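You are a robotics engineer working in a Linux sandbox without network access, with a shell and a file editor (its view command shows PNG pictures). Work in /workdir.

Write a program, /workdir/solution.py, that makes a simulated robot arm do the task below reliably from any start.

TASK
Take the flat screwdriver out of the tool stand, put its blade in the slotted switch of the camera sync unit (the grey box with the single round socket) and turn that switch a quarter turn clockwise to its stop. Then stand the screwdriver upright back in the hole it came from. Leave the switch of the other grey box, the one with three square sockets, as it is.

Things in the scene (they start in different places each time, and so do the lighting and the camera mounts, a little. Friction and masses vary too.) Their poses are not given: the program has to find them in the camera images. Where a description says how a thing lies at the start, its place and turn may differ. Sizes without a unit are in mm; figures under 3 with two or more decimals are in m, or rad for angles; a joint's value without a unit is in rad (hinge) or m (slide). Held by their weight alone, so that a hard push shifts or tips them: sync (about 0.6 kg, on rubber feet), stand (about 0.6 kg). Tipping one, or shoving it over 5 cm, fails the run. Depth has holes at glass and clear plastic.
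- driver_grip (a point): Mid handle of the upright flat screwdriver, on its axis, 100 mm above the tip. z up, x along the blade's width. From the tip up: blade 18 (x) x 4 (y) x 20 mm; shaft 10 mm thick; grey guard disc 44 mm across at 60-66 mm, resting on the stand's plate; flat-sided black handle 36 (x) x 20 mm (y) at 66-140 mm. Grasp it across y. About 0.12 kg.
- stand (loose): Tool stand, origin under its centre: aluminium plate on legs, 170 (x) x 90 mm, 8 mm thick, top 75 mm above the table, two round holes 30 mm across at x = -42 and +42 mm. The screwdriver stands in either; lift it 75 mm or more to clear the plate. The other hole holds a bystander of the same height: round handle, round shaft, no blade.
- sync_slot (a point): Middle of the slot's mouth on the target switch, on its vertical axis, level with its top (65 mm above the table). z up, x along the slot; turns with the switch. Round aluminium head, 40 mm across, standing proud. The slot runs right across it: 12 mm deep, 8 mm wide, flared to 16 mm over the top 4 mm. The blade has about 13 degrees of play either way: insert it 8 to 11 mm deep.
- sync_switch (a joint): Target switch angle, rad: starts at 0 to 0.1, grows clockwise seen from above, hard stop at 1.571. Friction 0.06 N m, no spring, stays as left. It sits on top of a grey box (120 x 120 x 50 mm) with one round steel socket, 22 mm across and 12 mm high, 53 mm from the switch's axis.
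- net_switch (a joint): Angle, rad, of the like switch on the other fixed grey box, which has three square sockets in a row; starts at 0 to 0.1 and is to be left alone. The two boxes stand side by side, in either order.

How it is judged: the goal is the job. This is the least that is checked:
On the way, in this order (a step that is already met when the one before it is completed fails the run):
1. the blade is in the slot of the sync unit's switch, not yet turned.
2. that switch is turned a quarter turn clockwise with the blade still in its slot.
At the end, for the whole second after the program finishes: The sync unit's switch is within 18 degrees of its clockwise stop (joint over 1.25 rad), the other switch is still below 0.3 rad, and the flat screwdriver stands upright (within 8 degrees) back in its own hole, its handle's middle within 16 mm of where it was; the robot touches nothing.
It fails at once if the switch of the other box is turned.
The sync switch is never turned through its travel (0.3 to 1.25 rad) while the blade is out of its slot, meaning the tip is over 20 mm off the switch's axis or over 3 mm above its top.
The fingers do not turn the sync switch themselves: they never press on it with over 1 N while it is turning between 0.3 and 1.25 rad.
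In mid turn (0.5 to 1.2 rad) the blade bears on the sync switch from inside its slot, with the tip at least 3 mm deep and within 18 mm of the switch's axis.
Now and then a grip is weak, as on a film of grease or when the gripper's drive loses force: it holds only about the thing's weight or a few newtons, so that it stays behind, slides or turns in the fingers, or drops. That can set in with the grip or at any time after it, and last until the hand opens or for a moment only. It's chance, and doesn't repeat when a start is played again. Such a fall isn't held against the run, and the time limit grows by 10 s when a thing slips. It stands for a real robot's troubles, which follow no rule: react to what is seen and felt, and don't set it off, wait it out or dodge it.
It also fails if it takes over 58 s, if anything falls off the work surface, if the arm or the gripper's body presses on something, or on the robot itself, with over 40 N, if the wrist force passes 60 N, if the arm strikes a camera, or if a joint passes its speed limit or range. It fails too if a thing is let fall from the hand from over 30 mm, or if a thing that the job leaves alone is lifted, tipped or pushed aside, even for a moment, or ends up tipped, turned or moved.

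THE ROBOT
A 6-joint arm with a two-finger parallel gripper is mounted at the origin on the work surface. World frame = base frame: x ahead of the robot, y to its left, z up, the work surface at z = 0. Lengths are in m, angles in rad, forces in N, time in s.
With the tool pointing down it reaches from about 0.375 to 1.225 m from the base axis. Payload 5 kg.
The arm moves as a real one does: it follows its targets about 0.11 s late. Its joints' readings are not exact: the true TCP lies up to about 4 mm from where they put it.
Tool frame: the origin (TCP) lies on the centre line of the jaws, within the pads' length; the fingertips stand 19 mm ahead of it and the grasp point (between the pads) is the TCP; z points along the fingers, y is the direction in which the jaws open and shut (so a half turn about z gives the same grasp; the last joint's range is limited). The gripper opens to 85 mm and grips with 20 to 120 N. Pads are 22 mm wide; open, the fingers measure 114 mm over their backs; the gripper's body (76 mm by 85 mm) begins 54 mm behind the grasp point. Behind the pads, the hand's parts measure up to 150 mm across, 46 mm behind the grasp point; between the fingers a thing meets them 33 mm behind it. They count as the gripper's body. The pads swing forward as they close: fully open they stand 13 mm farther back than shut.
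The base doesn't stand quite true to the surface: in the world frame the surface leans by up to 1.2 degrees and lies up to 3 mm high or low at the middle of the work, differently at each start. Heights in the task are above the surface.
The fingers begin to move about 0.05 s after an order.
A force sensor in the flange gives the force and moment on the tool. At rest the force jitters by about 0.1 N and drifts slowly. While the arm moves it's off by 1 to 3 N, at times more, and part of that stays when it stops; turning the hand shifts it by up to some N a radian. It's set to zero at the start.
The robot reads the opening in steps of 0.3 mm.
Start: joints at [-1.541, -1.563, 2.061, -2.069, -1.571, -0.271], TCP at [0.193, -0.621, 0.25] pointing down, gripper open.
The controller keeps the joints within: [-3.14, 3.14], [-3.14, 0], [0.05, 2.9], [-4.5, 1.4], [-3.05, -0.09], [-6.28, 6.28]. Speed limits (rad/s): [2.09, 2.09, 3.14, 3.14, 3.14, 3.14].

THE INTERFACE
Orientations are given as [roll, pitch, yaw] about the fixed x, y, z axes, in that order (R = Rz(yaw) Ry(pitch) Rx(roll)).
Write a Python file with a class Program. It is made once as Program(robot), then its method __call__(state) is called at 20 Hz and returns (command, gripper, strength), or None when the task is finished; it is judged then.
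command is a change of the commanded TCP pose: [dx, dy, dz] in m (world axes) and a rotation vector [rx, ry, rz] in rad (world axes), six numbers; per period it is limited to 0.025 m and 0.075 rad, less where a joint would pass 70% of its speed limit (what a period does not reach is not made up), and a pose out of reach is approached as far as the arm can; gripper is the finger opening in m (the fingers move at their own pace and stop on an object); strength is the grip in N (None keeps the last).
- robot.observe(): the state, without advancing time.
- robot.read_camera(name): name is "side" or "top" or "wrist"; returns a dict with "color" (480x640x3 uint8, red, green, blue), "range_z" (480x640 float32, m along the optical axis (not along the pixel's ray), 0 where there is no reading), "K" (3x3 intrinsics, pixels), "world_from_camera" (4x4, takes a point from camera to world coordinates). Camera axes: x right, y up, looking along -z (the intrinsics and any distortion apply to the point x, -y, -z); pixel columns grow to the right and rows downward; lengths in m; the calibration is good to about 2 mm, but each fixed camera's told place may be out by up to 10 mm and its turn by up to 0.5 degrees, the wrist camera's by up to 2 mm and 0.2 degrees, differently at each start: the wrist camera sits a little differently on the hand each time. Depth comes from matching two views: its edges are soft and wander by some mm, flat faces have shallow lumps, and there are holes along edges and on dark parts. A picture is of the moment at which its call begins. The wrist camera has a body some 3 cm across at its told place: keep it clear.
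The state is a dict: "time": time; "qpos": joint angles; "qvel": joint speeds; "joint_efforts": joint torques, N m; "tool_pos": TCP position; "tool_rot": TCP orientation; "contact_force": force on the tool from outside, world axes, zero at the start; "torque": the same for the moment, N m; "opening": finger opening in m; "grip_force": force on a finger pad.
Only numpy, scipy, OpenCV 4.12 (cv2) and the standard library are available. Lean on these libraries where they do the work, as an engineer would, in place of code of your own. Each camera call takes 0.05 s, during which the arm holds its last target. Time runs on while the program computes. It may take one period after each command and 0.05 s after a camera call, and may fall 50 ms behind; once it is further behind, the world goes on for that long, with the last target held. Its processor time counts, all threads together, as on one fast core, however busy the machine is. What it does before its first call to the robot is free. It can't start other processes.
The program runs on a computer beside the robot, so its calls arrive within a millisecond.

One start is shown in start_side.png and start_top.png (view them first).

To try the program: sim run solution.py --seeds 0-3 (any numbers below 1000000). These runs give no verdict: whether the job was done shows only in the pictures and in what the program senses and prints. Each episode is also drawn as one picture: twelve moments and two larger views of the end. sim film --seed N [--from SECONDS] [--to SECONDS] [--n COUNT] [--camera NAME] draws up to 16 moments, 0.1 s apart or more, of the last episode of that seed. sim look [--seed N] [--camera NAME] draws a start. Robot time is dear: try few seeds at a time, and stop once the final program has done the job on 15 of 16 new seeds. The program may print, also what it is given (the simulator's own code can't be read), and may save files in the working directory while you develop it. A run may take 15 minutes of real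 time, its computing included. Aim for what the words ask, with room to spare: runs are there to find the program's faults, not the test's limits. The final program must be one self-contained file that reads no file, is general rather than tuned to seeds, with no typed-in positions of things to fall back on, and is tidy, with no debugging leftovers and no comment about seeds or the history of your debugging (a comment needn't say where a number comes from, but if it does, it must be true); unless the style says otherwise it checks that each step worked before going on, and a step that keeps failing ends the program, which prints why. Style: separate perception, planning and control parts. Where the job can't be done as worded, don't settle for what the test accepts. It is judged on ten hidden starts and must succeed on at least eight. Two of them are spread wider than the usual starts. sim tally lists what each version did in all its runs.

View /workdir/start_side.png

View /workdir/start_top.png

```bash
cd /workdir; ls -la; sim --help; sim run --help; sim look --help; sim film --help; nproc; python3 -c "import numpy, scipy, cv2; print(numpy.__version__, scipy.__version__, cv2.__version__)"
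```

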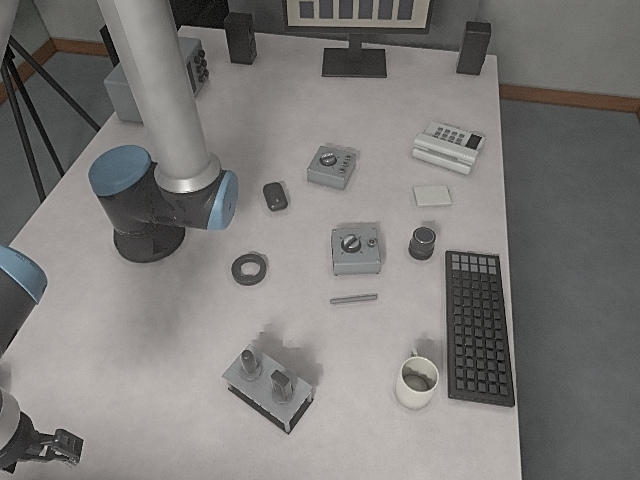

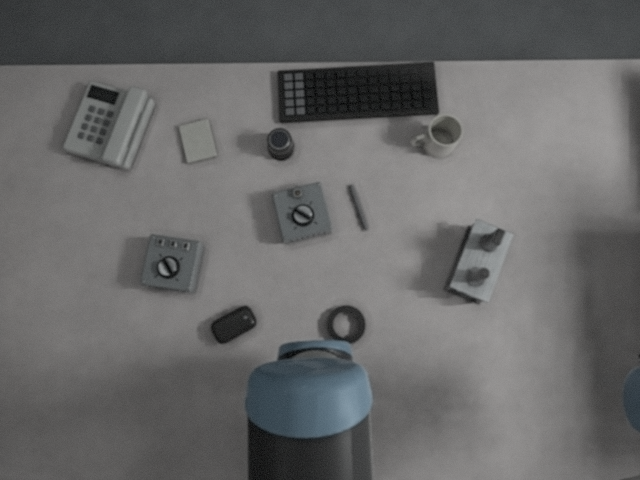

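```text
total 784
drwxr-xr-x  3 agent agent   4096 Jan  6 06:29 .
drwxr-xr-x 23 root  root    4096 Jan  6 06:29 ..
drwxr-xr-x  2 agent agent   4096 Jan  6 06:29 pics
-rw-r--r--  1 agent agent 421074 Jan  1  1970 start_side.png
-rw-r--r--  1 agent agent 367449 Jan  1  1970 start_top.png
usage: sim [-h] {run,look,film,tally} ...

positional arguments:
  {run,look,film,tally}

options:
  -h, --help            show this help message and exit
usage: sim run [-h] [--seeds SEEDS] [--film] program

positional arguments:
  program

options:
  -h, --help     show this help message and exit
  --seeds SEEDS
  --film
usage: sim look [-h] [--seed SEED] [--camera CAMERA]

options:
  -h, --help       show this help message and exit
  --seed SEED
  --camera CAMERA
usage: sim film [-h] [--seed SEED] [--from START] [--to STOP] [--n N]
                [--camera CAMERA]

options:
  -h, --help       show this help message and exit
  --seed SEED
  --from START
  --to STOP
  --n N
  --camera CAMERA
4
2.3.5 1.16.1 4.12.0
```

```bash
cd /workdir; mkdir -p data; cat > cap.py <<'E'
import numpy as np, pickle, os, time
class Program:
    def __init__(s, robot):
        s.r=robot
    def __call__(s, st):
        d={n:s.r.read_camera(n) for n in ("top","side","wrist")}
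        d['st']=st
        i=0
        while os.path.exists(f'data/start{i}.pkl'): i+=1
        pickle.dump(d,open(f'data/start{i}.pkl','wb'))
        np.set_printoptions(precision=4,suppress=True)
        if i==0:
            print(st)
            for n in ("top","side","wrist"): print(n,d[n].keys(),d[n]['K'],d[n]['world_from_camera'])
        return None
E
time sim run cap.py --seeds 0-7; ls data pics; python3 -c "import matplotlib; print(matplotlib.__version__)"
```

```text
seed 0: ran (1.45 s)
  peaks (forces smoothed over 0.04 s; joint_speed as a share of its limit): {'wrist_N': 0.05, 'joint_speed': 0.0}
seed 1: ran (1.45 s)
  peaks (forces smoothed over 0.04 s; joint_speed as a share of its limit): {'wrist_N': 0.04, 'joint_speed': 0.0}
seed 2: ran (1.45 s)
  peaks (forces smoothed over 0.04 s; joint_speed as a share of its limit): {'wrist_N': 0.02, 'joint_speed': 0.0}
  printed:
    {'time': 0.0, 'qpos': array([-1.541 , -1.5633,  2.0612, -2.0688, -1.5708, -0.271 ]), 'qvel': array([-0.    , -0.0003,  0.001 , -0.0002,  0.0013, -0.0006]), 'joint_efforts': array([ -0.601 , -41.1495, -41.7577,  -4.1606,  -0.0144,  -0.0039]), 'tool_pos': array([ 0.1926, -0.6208,  0.2503]), 'tool_rot': array([ 3.1416, -0.0001, -1.27  ]), 'contact_force': array([0., 0., 0.]), 'torque': array([-0.0001,  0.0007,  0.0006]), 'grip_force': 0.0, 'opening': 0.085408}
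    top dict_keys(['color', 'range_z', 'K', 'world_from_camera']) [[572.2868   0.     314.0555]
     [  0.     572.2868 232.6541]
     [  0.       0.       1.    ]] [[-0.0988  0.9733 -0.2074  0.2312]
     [-0.995  -0.0993  0.0079 -0.0078]
     [-0.0129  0.2071  0.9782  1.3548]
     [ 0.      0.      0.      1.    ]]
    side dict_keys(['color', 'range_z', 'K', 'world_from_camera']) [[464.3029   0.     320.5763]
     [  0.     464.3029 241.34  ]
     [  0.       0.       1.    ]] [[ 0.9823 -0.159   0.0991  0.6224]
     [ 0.1865  0.7771 -0.6012 -0.7123]
     [ 0.0186  0.609   0.793   1.0008]
     [ 0.      0.      0.      1.    ]]
    wrist dict_keys(['color', 'range_z', 'K', 'world_from_camera']) [[477.0614   0.     322.2678]
     [  0.     477.0614 245.5326]
     [  0.       0.       1.    ]] [[-0.9548  0.2815  0.095   0.2143]
     [-0.2972 -0.9046 -0.3056 -0.6992]
     [-0.0001 -0.3201  0.9474  0.3736]
     [ 0.      0.      0.      1.    ]]
seed 3: ran (1.45 s)
  peaks (forces smoothed over 0.04 s; joint_speed as a share of its limit): {'wrist_N': 0.04, 'joint_speed': 0.0}
seed 4: ran (1.45 s)
  peaks (forces smoothed over 0.04 s; joint_speed as a share of its limit): {'wrist_N': 0.03, 'joint_speed': 0.0}
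seed 5: ran (1.45 s)
  peaks (forces smoothed over 0.04 s; joint_speed as a share of its limit): {'wrist_N': 0.03, 'joint_speed': 0.0}
seed 6: ran (1.45 s)
  peaks (forces smoothed over 0.04 s; joint_speed as a share of its limit): {'wrist_N': 0.04, 'joint_speed': 0.0}
seed 7: ran (1.45 s)
  peaks (forces smoothed over 0.04 s; joint_speed as a share of its limit): {'wrist_N': 0.03, 'joint_speed': 0.0}
8 run
data:
start0.pkl
start1.pkl
start2.pkl
start3.pkl
start4.pkl
start5.pkl
start6.pkl
start7.pkl

pics:

real	0m8.966s
user	0m0.026s
sys	0m0.004s
Traceback (most recent call last):
  File "<string>", line 1, in <module>
    import matplotlib; print(matplotlib.__version__)
    ^^^^^^^^^^^^^^^^^
ModuleNotFoundError: No module named 'matplotlib'
```

```bash
cd /workdir; cat > vis.py <<'E'
import pickle,numpy as np,cv2
def cloud(f):
    K=f['K'];T=f['world_from_camera'];z=f['range_z']
    v,u=np.mgrid[:480,:640]
    P=np.stack([(u-K[0,2])/K[0,0]*z,-(v-K[1,2])/K[1,1]*z,-z],-1)
    return P@T[:3,:3].T+T[:3,3], z>0
def hm(f,lo=-0.02,hi=0.17):
    P,ok=cloud(f)
    h=np.clip((P[...,2]-lo)/(hi-lo),0,1)
    im=cv2.applyColorMap((h*255).astype(np.uint8),cv2.COLORMAP_TURBO); im[~ok]=0
    return im
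if __name__=='__main__':
  for k in range(2):
    rows=[]
    for i in range(4*k,4*k+4):
        d=pickle.load(open(f'data/start{i}.pkl','rb'))
        rows.append(np.hstack([d['top']['color'][...,::-1],hm(d['top']),d['side']['color'][...,::-1]]))
    cv2.imwrite(f'v{k}.png',np.vstack(rows))
  d=pickle.load(open(f'data/start0.pkl','rb'))
  cv2.imwrite('v2.png',np.vstack([np.hstack([d[n]['color'][...,::-1],hm(d[n])]) for n in('side','wrist')]))
E
python3 vis.py
```

View /workdir/v0.png

View /workdir/v1.png

View /workdir/v2.png

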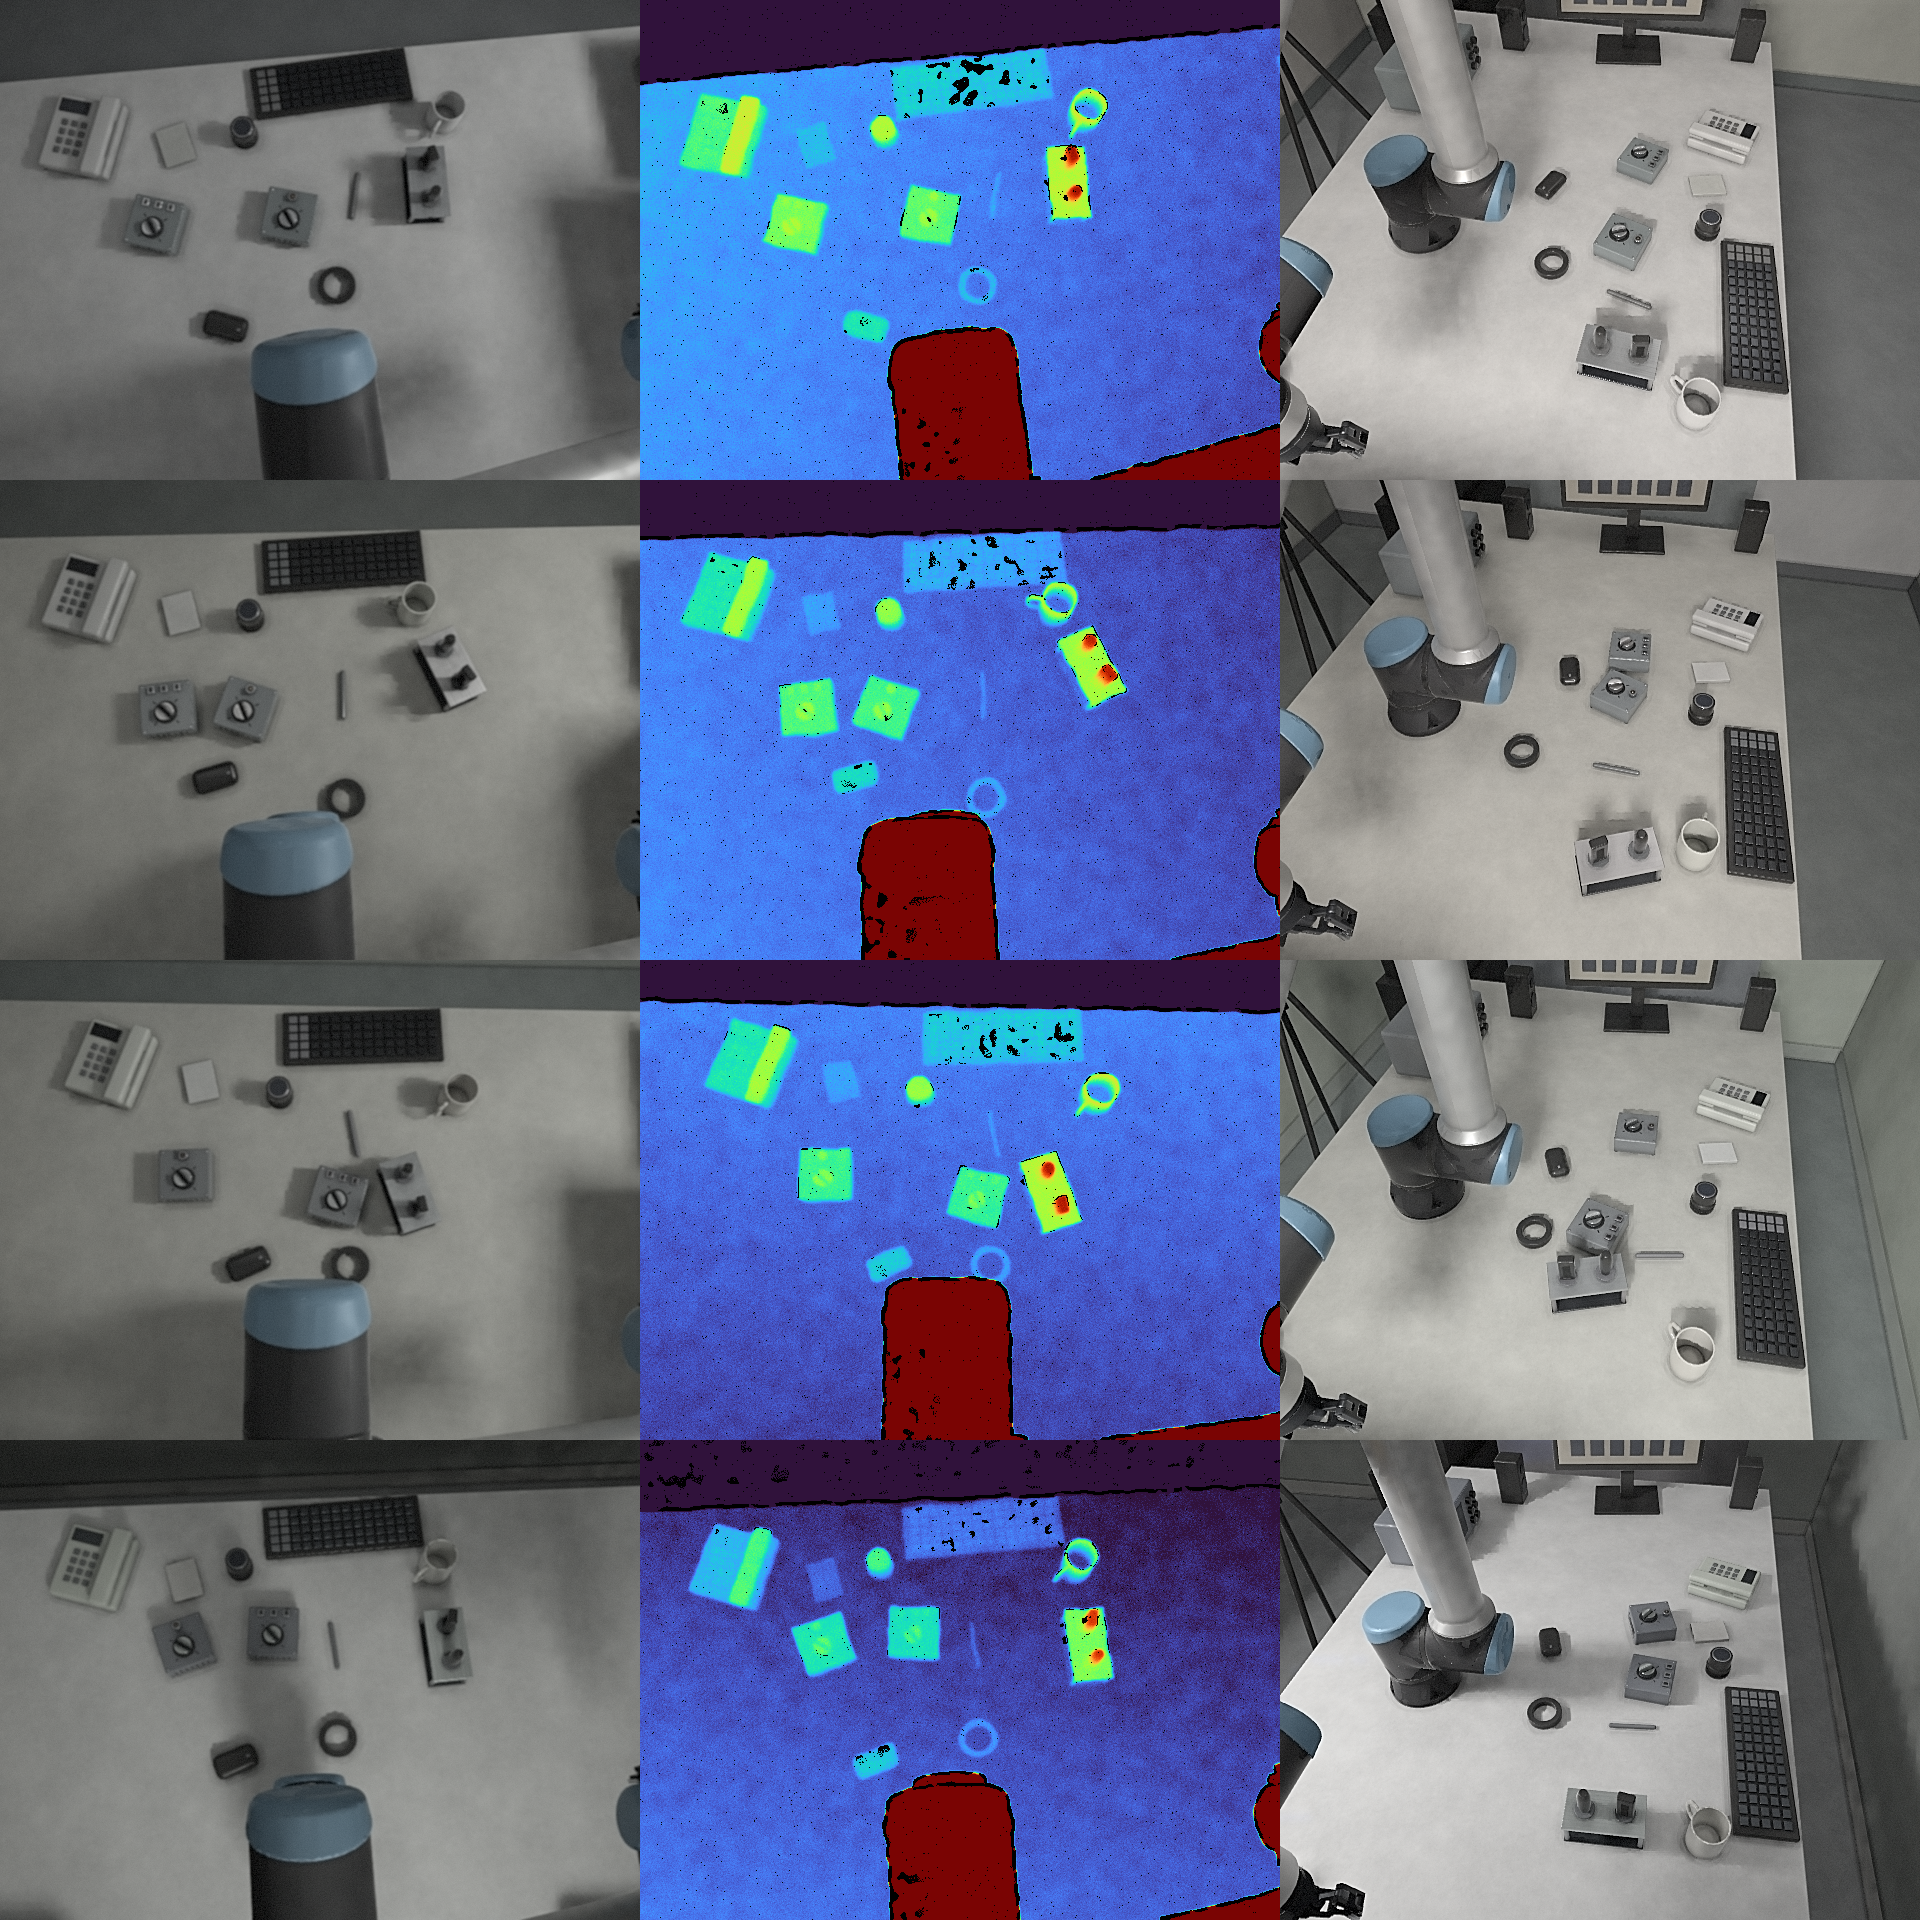

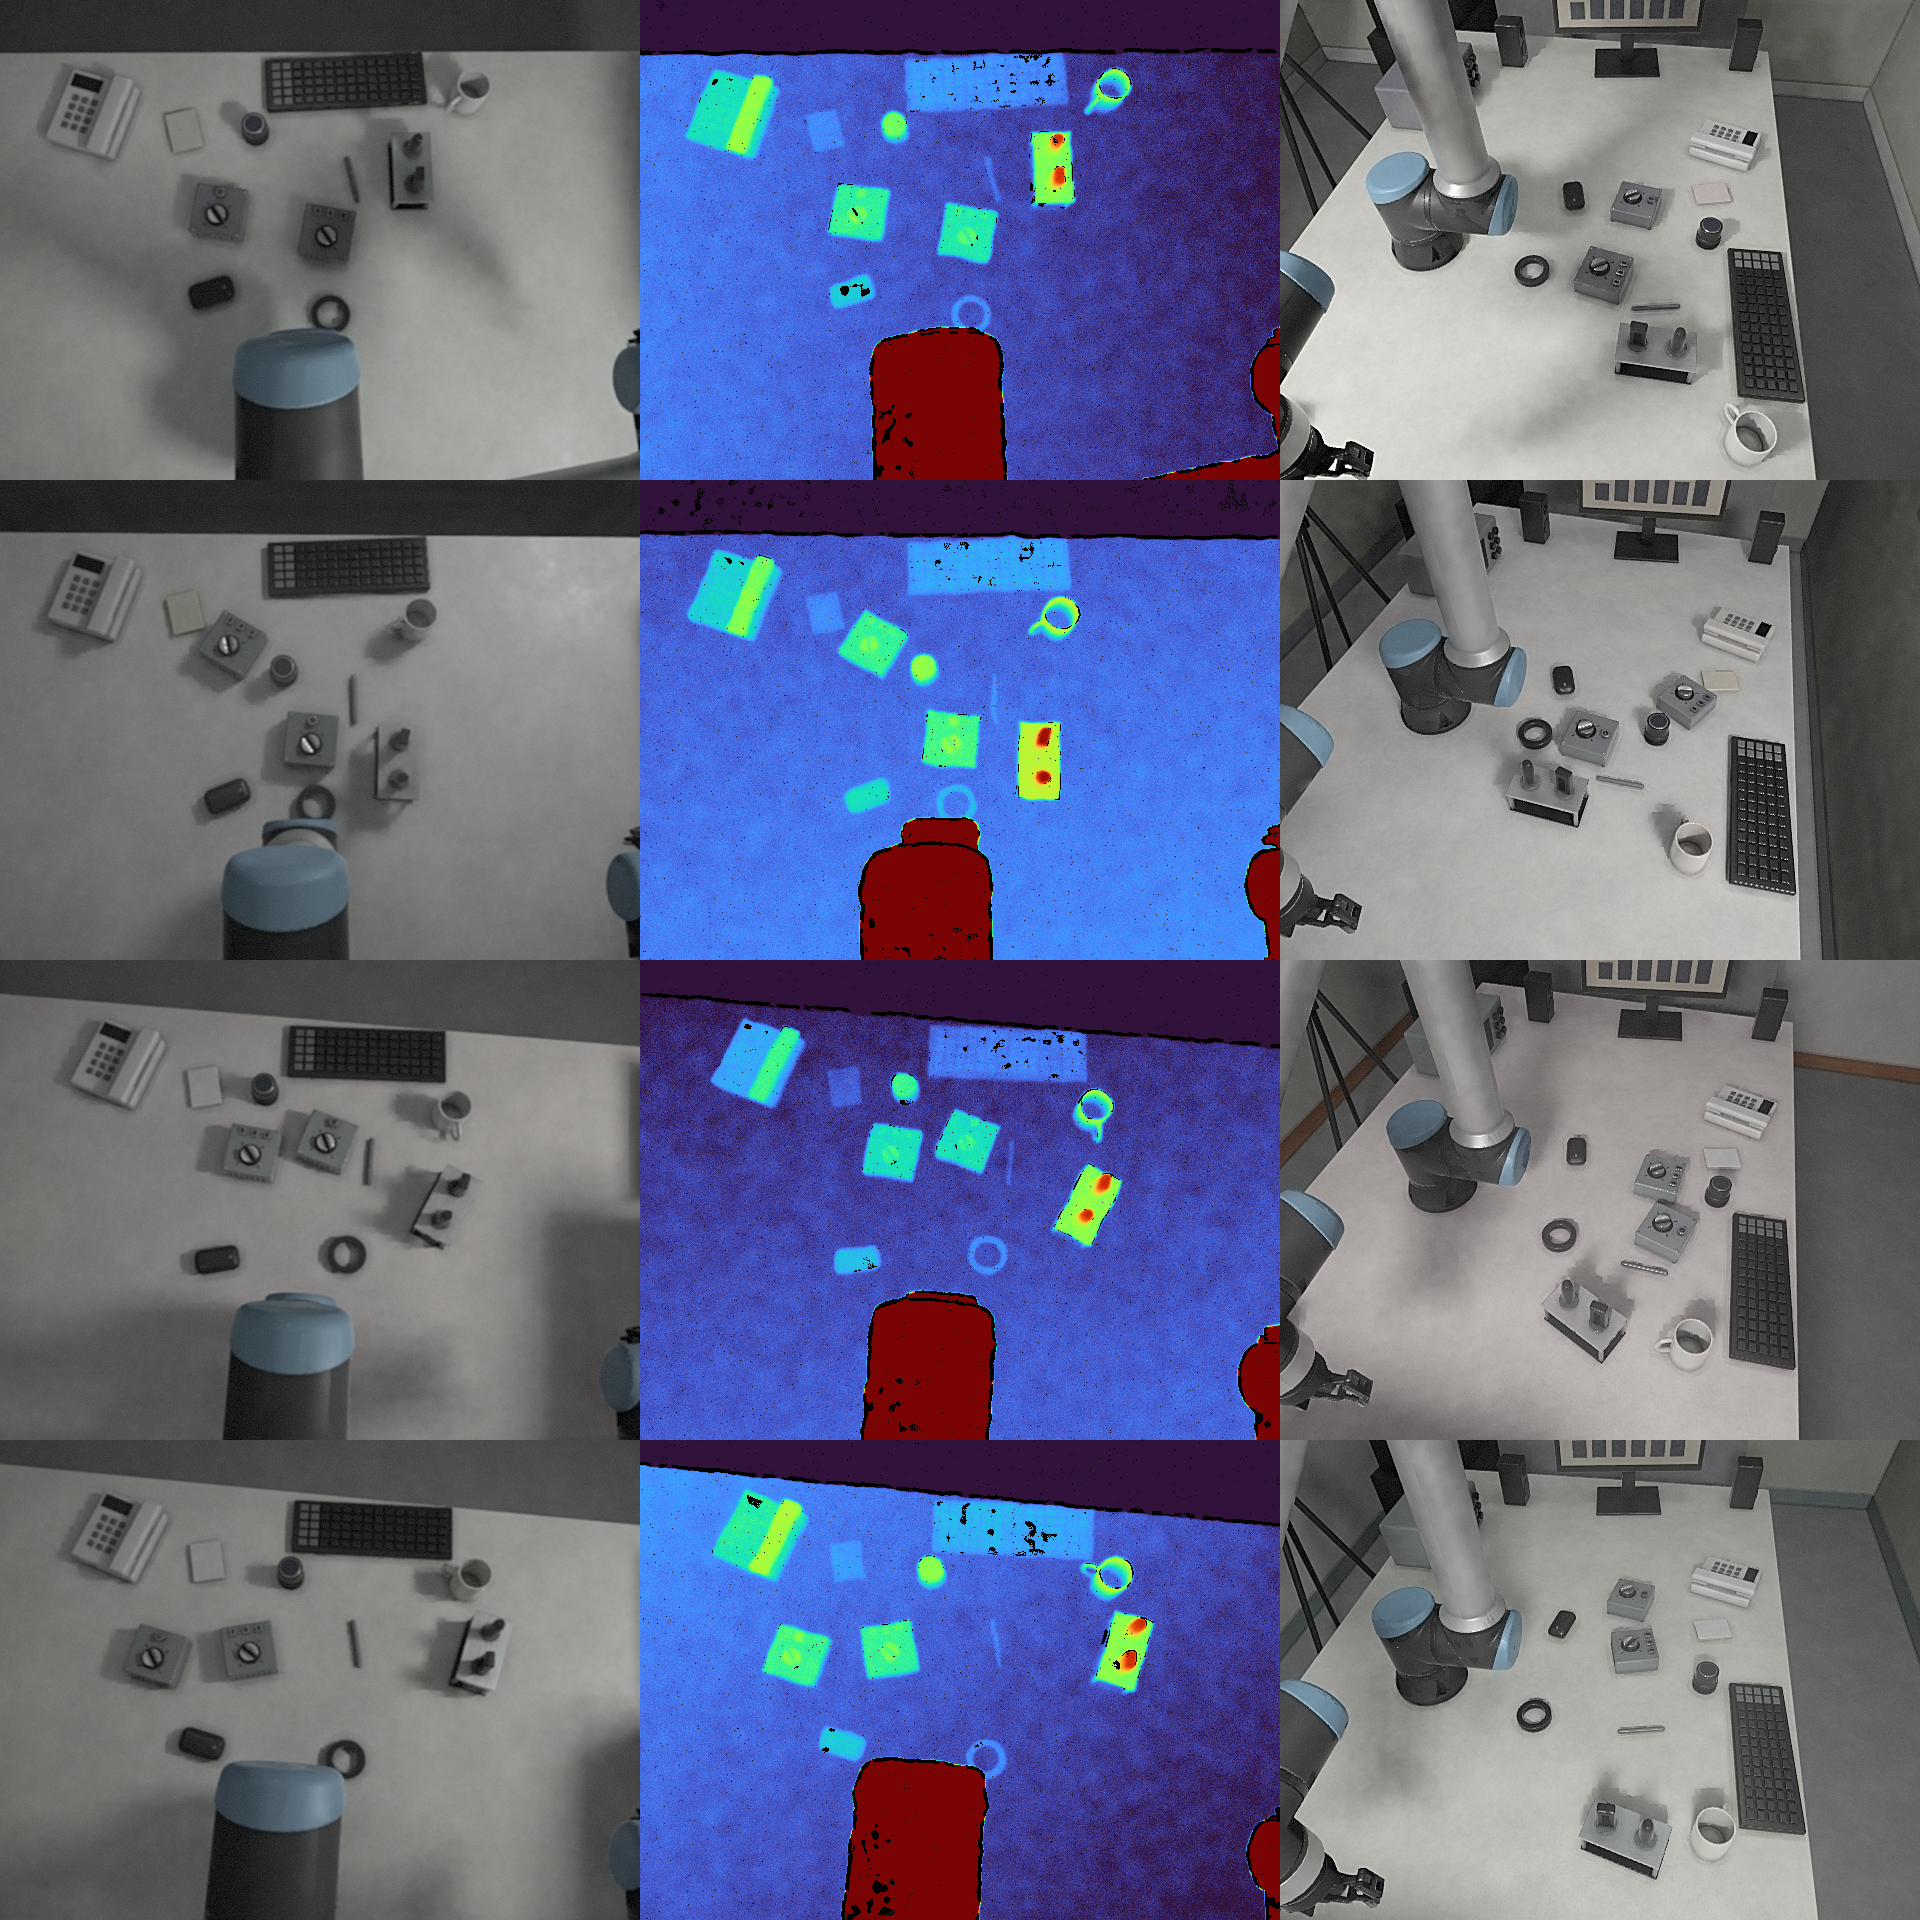

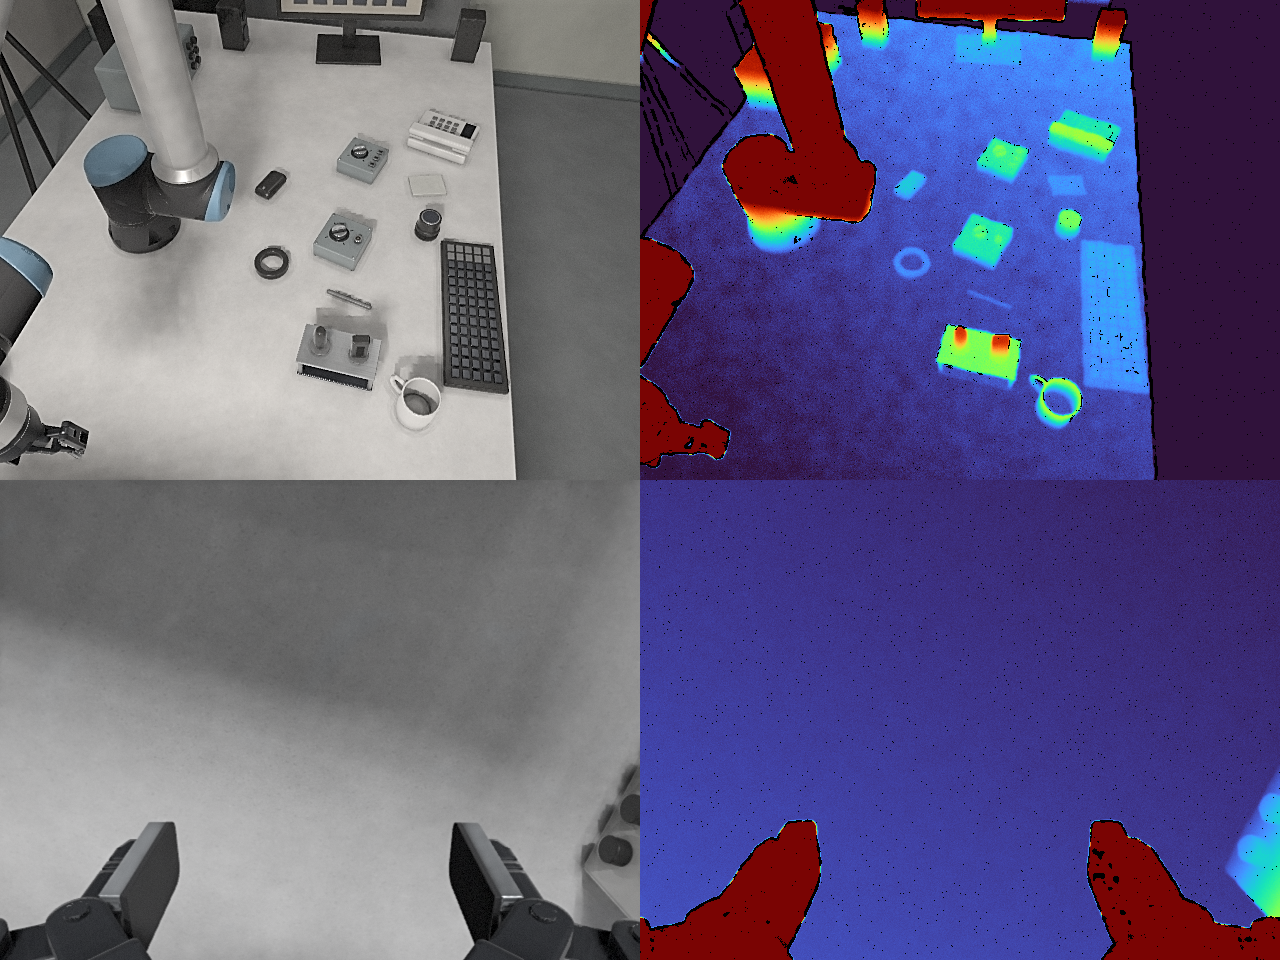

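```bash
cd /workdir; cat > coarse.py <<'E'
import numpy as np, cv2
from scipy.spatial.transform import Rotation as Rot
cv2.setNumThreads(1)
def cloud(f,step=1):
    K=f['K'];T=f['world_from_camera'];z=f['range_z'][::step,::step]
    v,u=np.mgrid[:480:step,:640:step]
    P=np.stack([(u-K[0,2])/K[0,0]*z,-(v-K[1,2])/K[1,1]*z,-z],-1)[z>0]
    return P@T[:3,:3].T+T[:3,3]
def plane(P):
    P=P[np.abs(P[:,2])<0.04]
    c=np.array([0,0,np.median(P[:,2])]);A=np.c_[P[:,:2],np.ones(len(P))]
    for tol in(0.02,0.01,0.005,0.004):
        k=np.abs(A@c-P[:,2])<tol
        c=np.linalg.lstsq(A[k],P[k,2],rcond=None)[0]
    return c
X0,Y0,C,NX,NY=0.15,-0.8,0.004,250,400
def hmap(f):
    P=cloud(f); 
    P=P[(P[:,0]>X0)&(P[:,0]<X0+C*NX)&(P[:,1]>Y0)&(P[:,1]<Y0+C*NY)]
    c=plane(P[::10]); h=P[:,2]-P[:,:2]@c[:2]-c[2]
    k=(h<0.17); P=P[k];h=h[k]
    H=np.full((NY,NX),-1,np.float32)
    np.maximum.at(H,(((P[:,1]-Y0)/C).astype(int),((P[:,0]-X0)/C).astype(int)),h)
    return H,c
def rects(mask,size,n,period):
    r=int(np.hypot(*size)/2/C)+5
    y,x=np.mgrid[-r:r+1,-r:r+1]*C
    best=np.full(mask.shape,-1,np.float32);ang=np.zeros(mask.shape)
    for a in np.arange(-period/2,period/2,np.radians(7.5)):
        d=np.maximum(np.abs(x*np.cos(a)+y*np.sin(a))-size[0]/2,np.abs(-x*np.sin(a)+y*np.cos(a))-size[1]/2)
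        i=d<-0.002;o=(d>0.004)&(d<0.016)
        s=cv2.filter2D(mask.astype(np.float32),-1,(i/i.sum()-o/o.sum()).astype(np.float32),borderType=cv2.BORDER_CONSTANT)
        ang[s>best]=a;best=np.maximum(best,s)
    out=[]
    for _ in range(n):
        j,i=np.unravel_index(best.argmax(),best.shape)
        out.append((X0+(i+.5)*C,Y0+(j+.5)*C,ang[j,i],best[j,i]))
        cv2.circle(best,(int(i),int(j)),int(0.1/C),-1,-1)
    return np.array(out)
def coarse(f):
    H,c=hmap(f)
    return rects((H>0.04)&(H<0.068),(0.12,0.12),4,np.pi/2),rects((H>0.065),(0.17,0.09),2,np.pi),c
if __name__=='__main__':
    import pickle,time
    np.set_printoptions(precision=3,suppress=True)
    for i in range(8):
        d=pickle.load(open(f'data/start{i}.pkl','rb'))
        for n in('top','side'):
            t=time.time();b,s,c=coarse(d[n]);print(i,n,round(time.time()-t,2),c,'\n  ',*b,'\n  ',*s)
E
python3 coarse.py
```

```text
0 top 0.25 [0.007 0.015 0.006] 
   [ 0.556  0.034 -0.262  0.988] [ 0.568  0.35  -0.262  0.977] [ 0.836  0.482 -0.131  0.286] [0.772 0.094 0.654 0.19 ] 
   [ 0.596 -0.294  0.     0.876] [0.792 0.462 0.    0.452]
0 side 0.21 [ 0.01   0.017 -0.009] 
   [ 0.556  0.042 -0.262  0.868] [ 0.568  0.354 -0.262  0.742] [0.824 0.47  0.524 0.256] [0.772 0.114 0.654 0.219] 
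   [ 0.6   -0.286  0.     0.863] [0.788 0.474 0.    0.308]
1 top 0.23 [-0.003  0.013  0.005] 
   [ 0.524  0.138 -0.393  0.97 ] [0.524 0.318 0.131 0.969] [ 0.772  0.51  -0.393  0.27 ] [0.868 0.474 0.393 0.215] 
   [ 0.6   -0.338  0.393  0.872] [0.796 0.462 0.    0.419]
1 side 0.21 [-0.008  0.015  0.005] 
   [ 0.512  0.134 -0.393  0.823] [0.512 0.318 0.131 0.726] [ 0.828  0.486 -0.262  0.238] [ 0.728  0.506 -0.262  0.183] 
   [ 0.592 -0.334  0.393  0.846] [0.78  0.462 0.    0.289]
2 top 0.2 [ 0.018  0.    -0.006] 
   [ 0.472 -0.05  -0.262  0.974] [ 0.516  0.306 -0.     0.971] [ 0.756  0.498 -0.524  0.292] [ 0.824  0.422 -0.262  0.213] 
   [ 0.484 -0.214  0.393  0.927] [0.78  0.454 0.    0.417]
2 side 0.2 [ 0.021 -0.003 -0.02 ] 
   [ 0.48  -0.046 -0.262  0.912] [ 0.524  0.31  -0.     0.74 ] [ 0.84   0.466 -0.262  0.26 ] [0.728 0.082 0.654 0.227] 
   [ 0.484 -0.21   0.393  0.834] [0.784 0.458 0.    0.272]
3 top 0.21 [-0.019  0.007  0.003] 
   [ 0.6    0.094 -0.     0.97 ] [0.58  0.306 0.262 0.949] [ 0.748  0.498 -0.785  0.306] [ 0.848  0.486 -0.524  0.195] 
   [ 0.548 -0.31   0.     0.915] [0.776 0.482 0.    0.37 ]
3 side 0.2 [-0.021 -0.002  0.004] 
   [ 0.608  0.074 -0.131  0.856] [0.592 0.286 0.262 0.757] [ 0.832  0.474 -0.262  0.269] [0.788 0.134 0.654 0.185] 
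   [ 0.556 -0.33   0.     0.881] [ 0.788  0.462 -0.654  0.232]
4 top 0.21 [-0.001  0.018 -0.002] 
   [ 0.492 -0.05  -0.262  0.968] [ 0.544  0.202 -0.131  0.963] [ 0.756  0.494 -0.393  0.327] [ 0.76   0.086 -0.654  0.186] 
   [ 0.636 -0.25   0.     0.918] [0.784 0.458 0.    0.453]
4 side 0.2 [0.001 0.022 0.003] 
   [ 0.492 -0.05  -0.262  0.914] [ 0.544  0.202 -0.131  0.788] [0.74  0.482 0.131 0.262] [ 0.756  0.098 -0.654  0.209] 
   [ 0.64  -0.25   0.     0.863] [0.776 0.462 0.    0.259]
5 top 0.21 [-0.013 -0.003  0.012] 
   [ 0.668  0.17  -0.524  0.98 ] [ 0.444 -0.014 -0.131  0.973] [ 0.824  0.462 -0.     0.303] [ 0.736  0.51  -0.131  0.213] 
   [ 0.396 -0.214  0.     0.979] [0.776 0.458 0.    0.419]
5 side 0.21 [-0.009  0.003  0.008] 
   [ 0.452 -0.01  -0.131  0.892] [ 0.68   0.178 -0.524  0.85 ] [ 0.752  0.514 -0.131  0.237] [0.612 0.038 0.654 0.167] 
   [ 0.4   -0.206  0.     0.828] [0.792 0.466 0.    0.328]
6 top 0.22 [-0.015 -0.003  0.001] 
   [ 0.632 -0.018 -0.262  0.976] [ 0.588  0.158 -0.131  0.973] [ 0.756  0.498 -0.524  0.271] [0.852 0.466 0.131 0.204] 
   [ 0.492 -0.306 -0.393  0.934] [0.784 0.458 0.    0.392]
6 side 0.21 [-0.016  0.001  0.009] 
   [ 0.636 -0.022 -0.262  0.905] [ 0.588  0.154 -0.131  0.82 ] [0.756 0.47  0.524 0.238] [0.752 0.126 0.654 0.203] 
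   [ 0.496 -0.31  -0.393  0.863] [0.776 0.458 0.    0.245]
7 top 0.22 [ 0.015  0.015 -0.009] 
   [0.54  0.162 0.262 0.974] [ 0.504  0.374 -0.131  0.961] [ 0.828  0.482 -0.131  0.289] [ 0.728  0.474 -0.654  0.191] 
   [ 0.588 -0.378 -0.262  0.863] [0.78  0.462 0.    0.422]
7 side 0.22 [ 0.009  0.016 -0.002] 
   [0.532 0.162 0.262 0.807] [ 0.496  0.378 -0.131  0.686] [ 0.748  0.486 -0.785  0.25 ] [0.732 0.074 0.654 0.174] 
   [ 0.58  -0.37  -0.262  0.847] [ 0.776  0.466 -0.654  0.275]
```

```bash
cd /workdir; cat > ex1.py <<'E'
import numpy as np, pickle, os, cv2
from scipy.spatial.transform import Rotation as Rot
E
sed -n '3,/^if __name__/p' coarse.py | head -n -1 >> ex1.py; cat >> ex1.py <<'E'
def down(yaw): return Rot.from_euler('xyz',[np.pi,0,yaw])
class Program:
    def __init__(s, robot):
        s.r=robot; s.g=s.run(); s.log=[]; s.fr={}
    def __call__(s, st):
        s.st=st; s.log.append(st)
        return next(s.g,None)
    def move(s,p,R,v=0.35):
        p0,R0=s.p,s.R; dp=np.array(p)-p0; dr=(R*R0.inv()).as_rotvec()
        n=int(max(np.linalg.norm(dp)/v*1.57,np.linalg.norm(dr)/1.3*1.57,0.4)/0.05)+1
        w=np.diff((1-np.cos(np.linspace(0,np.pi,n+1)))/2)
        for k in w: yield np.r_[dp*k,dr*k],0.085,None
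        s.p,s.R=np.array(p),R
        for _ in range(8): yield np.zeros(6),0.085,None
        print(round(s.st['time'],2),(s.st['tool_pos']-s.p).round(4),(Rot.from_euler('xyz',s.st['tool_rot'])*R.inv()).as_rotvec().round(4),s.st['contact_force'].round(2),s.st['torque'].round(3))
    def snap(s,n):
        f=s.r.read_camera('wrist'); f['st']=s.st; s.fr[n]=f
    def run(s):
        s.p=s.st['tool_pos'].copy(); s.R=Rot.from_euler('xyz',s.st['tool_rot'])
        b,t,c=coarse(s.r.read_camera('top'))
        s.fr['coarse']=(b[:2],t[0],c)
        t=t[0]
        yield from s.move([t[0],t[1],0.25],down(t[2])); s.snap('stand')
        yield from s.move([t[0],t[1],0.25],down(t[2]-np.pi/2)); s.snap('stand90')
        yield from s.move([t[0],t[1],0.20],down(t[2])); s.snap('standlow')
        for i,x in enumerate(b[:2][np.argsort(b[:2,1])]):
            yield from s.move([x[0],x[1],0.21],down(x[2])); s.snap(f'box{i}')
            yield from s.move([x[0],x[1],0.20],down(x[2]+np.pi/4)); s.snap(f'boxr{i}')
        s.fr['log']=s.log
        pickle.dump(s.fr,open(f'data/ex1_{int(abs(t[0]*1000))}_{int(abs(t[1]*1000))}.pkl','wb'))
E
sim run ex1.py --seeds 0-3; ls data pics
```

```text
seed 0: ran (15.67 s, 0.17 s of it while the program computed)
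  peaks (forces smoothed over 0.04 s; joint_speed as a share of its limit): {'wrist_N': 1.63, 'joint_speed': 0.41}
  printed:
    2.88 [ 0.  0. -0.] [ 0. -0. -0.] [-12.79  -9.72  -0.45] [-0.329  0.446  0.129]
    5.22 [ 0. -0.  0.] [-0. -0.  0.] [-1.58  0.17 -0.45] [0.004 0.065 0.003]
    7.58 [ 0. -0.  0.] [ 0.     -0.     -0.0001] [-12.42  -9.28   0.33] [-0.32   0.438  0.124]
    10.22 [-0.  0.  0.] [-0. -0.  0.] [-8.96 -2.5   0.38] [-0.101  0.316  0.046]
    11.62 [ 0. -0. -0.] [ 0.     -0.     -0.0001] [-13.03  -9.29   0.53] [-0.32   0.46   0.134]
    12.93 [-0. -0. -0.] [-0.  0.  0.] [-11.93  -6.9   -0.13] [-0.248  0.427  0.098]
    14.32 [ 0. -0. -0.] [ 0.      0.     -0.0001] [-11.59 -14.49   0.27] [-0.506  0.425  0.179]
seed 1: ran (15.37 s, 0.17 s of it while the program computed)
  peaks (forces smoothed over 0.04 s; joint_speed as a share of its limit): {'wrist_N': 1.43, 'joint_speed': 0.43}
  printed:
    2.77 [-0. -0.  0.] [-0.  0. -0.] [ 1.88  8.04 -0.18] [0.038 0.004 0.141]
    5.12 [-0.  0. -0.] [0. 0. 0.] [-1.99 -1.22  0.46] [-0.01   0.021 -0.026]
    7.47 [-0.  0. -0.] [ 0.  0. -0.] [2.35 8.18 0.73] [ 0.04  -0.009  0.141]
    9.78 [-0.  0. -0.] [0. 0. 0.] [2.43 7.97 0.23] [ 0.03  -0.002  0.134]
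    11.18 [0. 0. 0.] [ 0.     -0.     -0.0001] [-0.82 12.34  0.24] [0.055 0.018 0.194]
    12.62 [-0.  0.  0.] [ 0.     -0.      0.0001] [1.68 9.52 0.29] [0.032 0.008 0.159]
    14.03 [0. 0. 0.] [-0. -0. -0.] [-2.43 12.74 -0.05] [0.055 0.038 0.183]
seed 2: ran (15.71 s, 0.21 s of it while the program computed)
  peaks (forces smoothed over 0.04 s; joint_speed as a share of its limit): {'wrist_N': 1.08, 'joint_speed': 0.45}
  printed:
    3.01 [-0.  0. -0.] [0. 0. 0.] [-0.59  2.26 -0.05] [-0.018  0.005 -0.011]
    5.36 [-0. -0.  0.] [-0.  0.  0.] [-0.63 -1.12 -0.04] [0.007 0.001 0.021]
    7.71 [-0. -0.  0.] [ 0. -0. -0.] [-0.86  3.24  0.24] [-0.031  0.005 -0.011]
    9.66 [-0.  0.  0.] [ 0. -0.  0.] [0.06 1.66 0.36] [-0.02   0.015 -0.006]
    11.06 [-0. -0.  0.] [ 0.     -0.     -0.0001] [-1.56  3.25  0.31] [-0.037  0.003 -0.007]
    12.96 [-0. -0.  0.] [-0. -0.  0.] [0.37 1.76 0.05] [-0.031  0.017 -0.013]
    14.36 [-0. -0.  0.] [ 0.     -0.     -0.0001] [-1.64  3.47  0.7 ] [-0.04   0.006  0.009]
seed 3: ran (15.09 s, 0.19 s of it while the program computed)
  peaks (forces smoothed over 0.04 s; joint_speed as a share of its limit): {'wrist_N': 1.63, 'joint_speed': 0.56}
  printed:
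    2.89 [-0.  0. -0.] [-0.  0. -0.] [-3.63 -0.9  -0.51] [-0.01  0.06 -0.01]
    5.24 [-0. -0.  0.] [-0.  0.  0.] [-0.42 -0.16 -0.53] [-0.002  0.023 -0.   ]
    7.59 [-0. -0.  0.] [-0. -0. -0.] [-3.42 -0.77 -0.05] [-0.009  0.062 -0.002]
    8.84 [-0.  0.  0.] [-0.     -0.      0.0001] [-2.21  0.14 -0.62] [ 0.008  0.04  -0.006]
    10.24 [-0. -0.  0.] [-0.     -0.     -0.0001] [-2.9  -0.67  0.25] [-0.003  0.06   0.002]
    12.34 [-0.  0. -0.] [-0.  0.  0.] [-2.72 -0.57 -0.54] [-0.013  0.054 -0.014]
    13.74 [-0.  0. -0.] [-0.     -0.     -0.0001] [-3.36 -1.09  0.16] [-0.026  0.062  0.006]
seed 0 drawn, picture: /workdir/pics/film_12_0.png
seed 1 drawn, picture: /workdir/pics/film_12_1.png
seed 2 drawn, picture: /workdir/pics/film_12_2.png
seed 3 drawn, picture: /workdir/pics/film_12_3.png
4 run
data:
ex1_484_214.pkl
ex1_548_310.pkl
ex1_596_294.pkl
ex1_600_338.pkl
start0.pkl
start1.pkl
start2.pkl
start3.pkl
start4.pkl
start5.pkl
start6.pkl
start7.pkl

pics:
film_12_0.png
film_12_1.png
film_12_2.png
film_12_3.png
```

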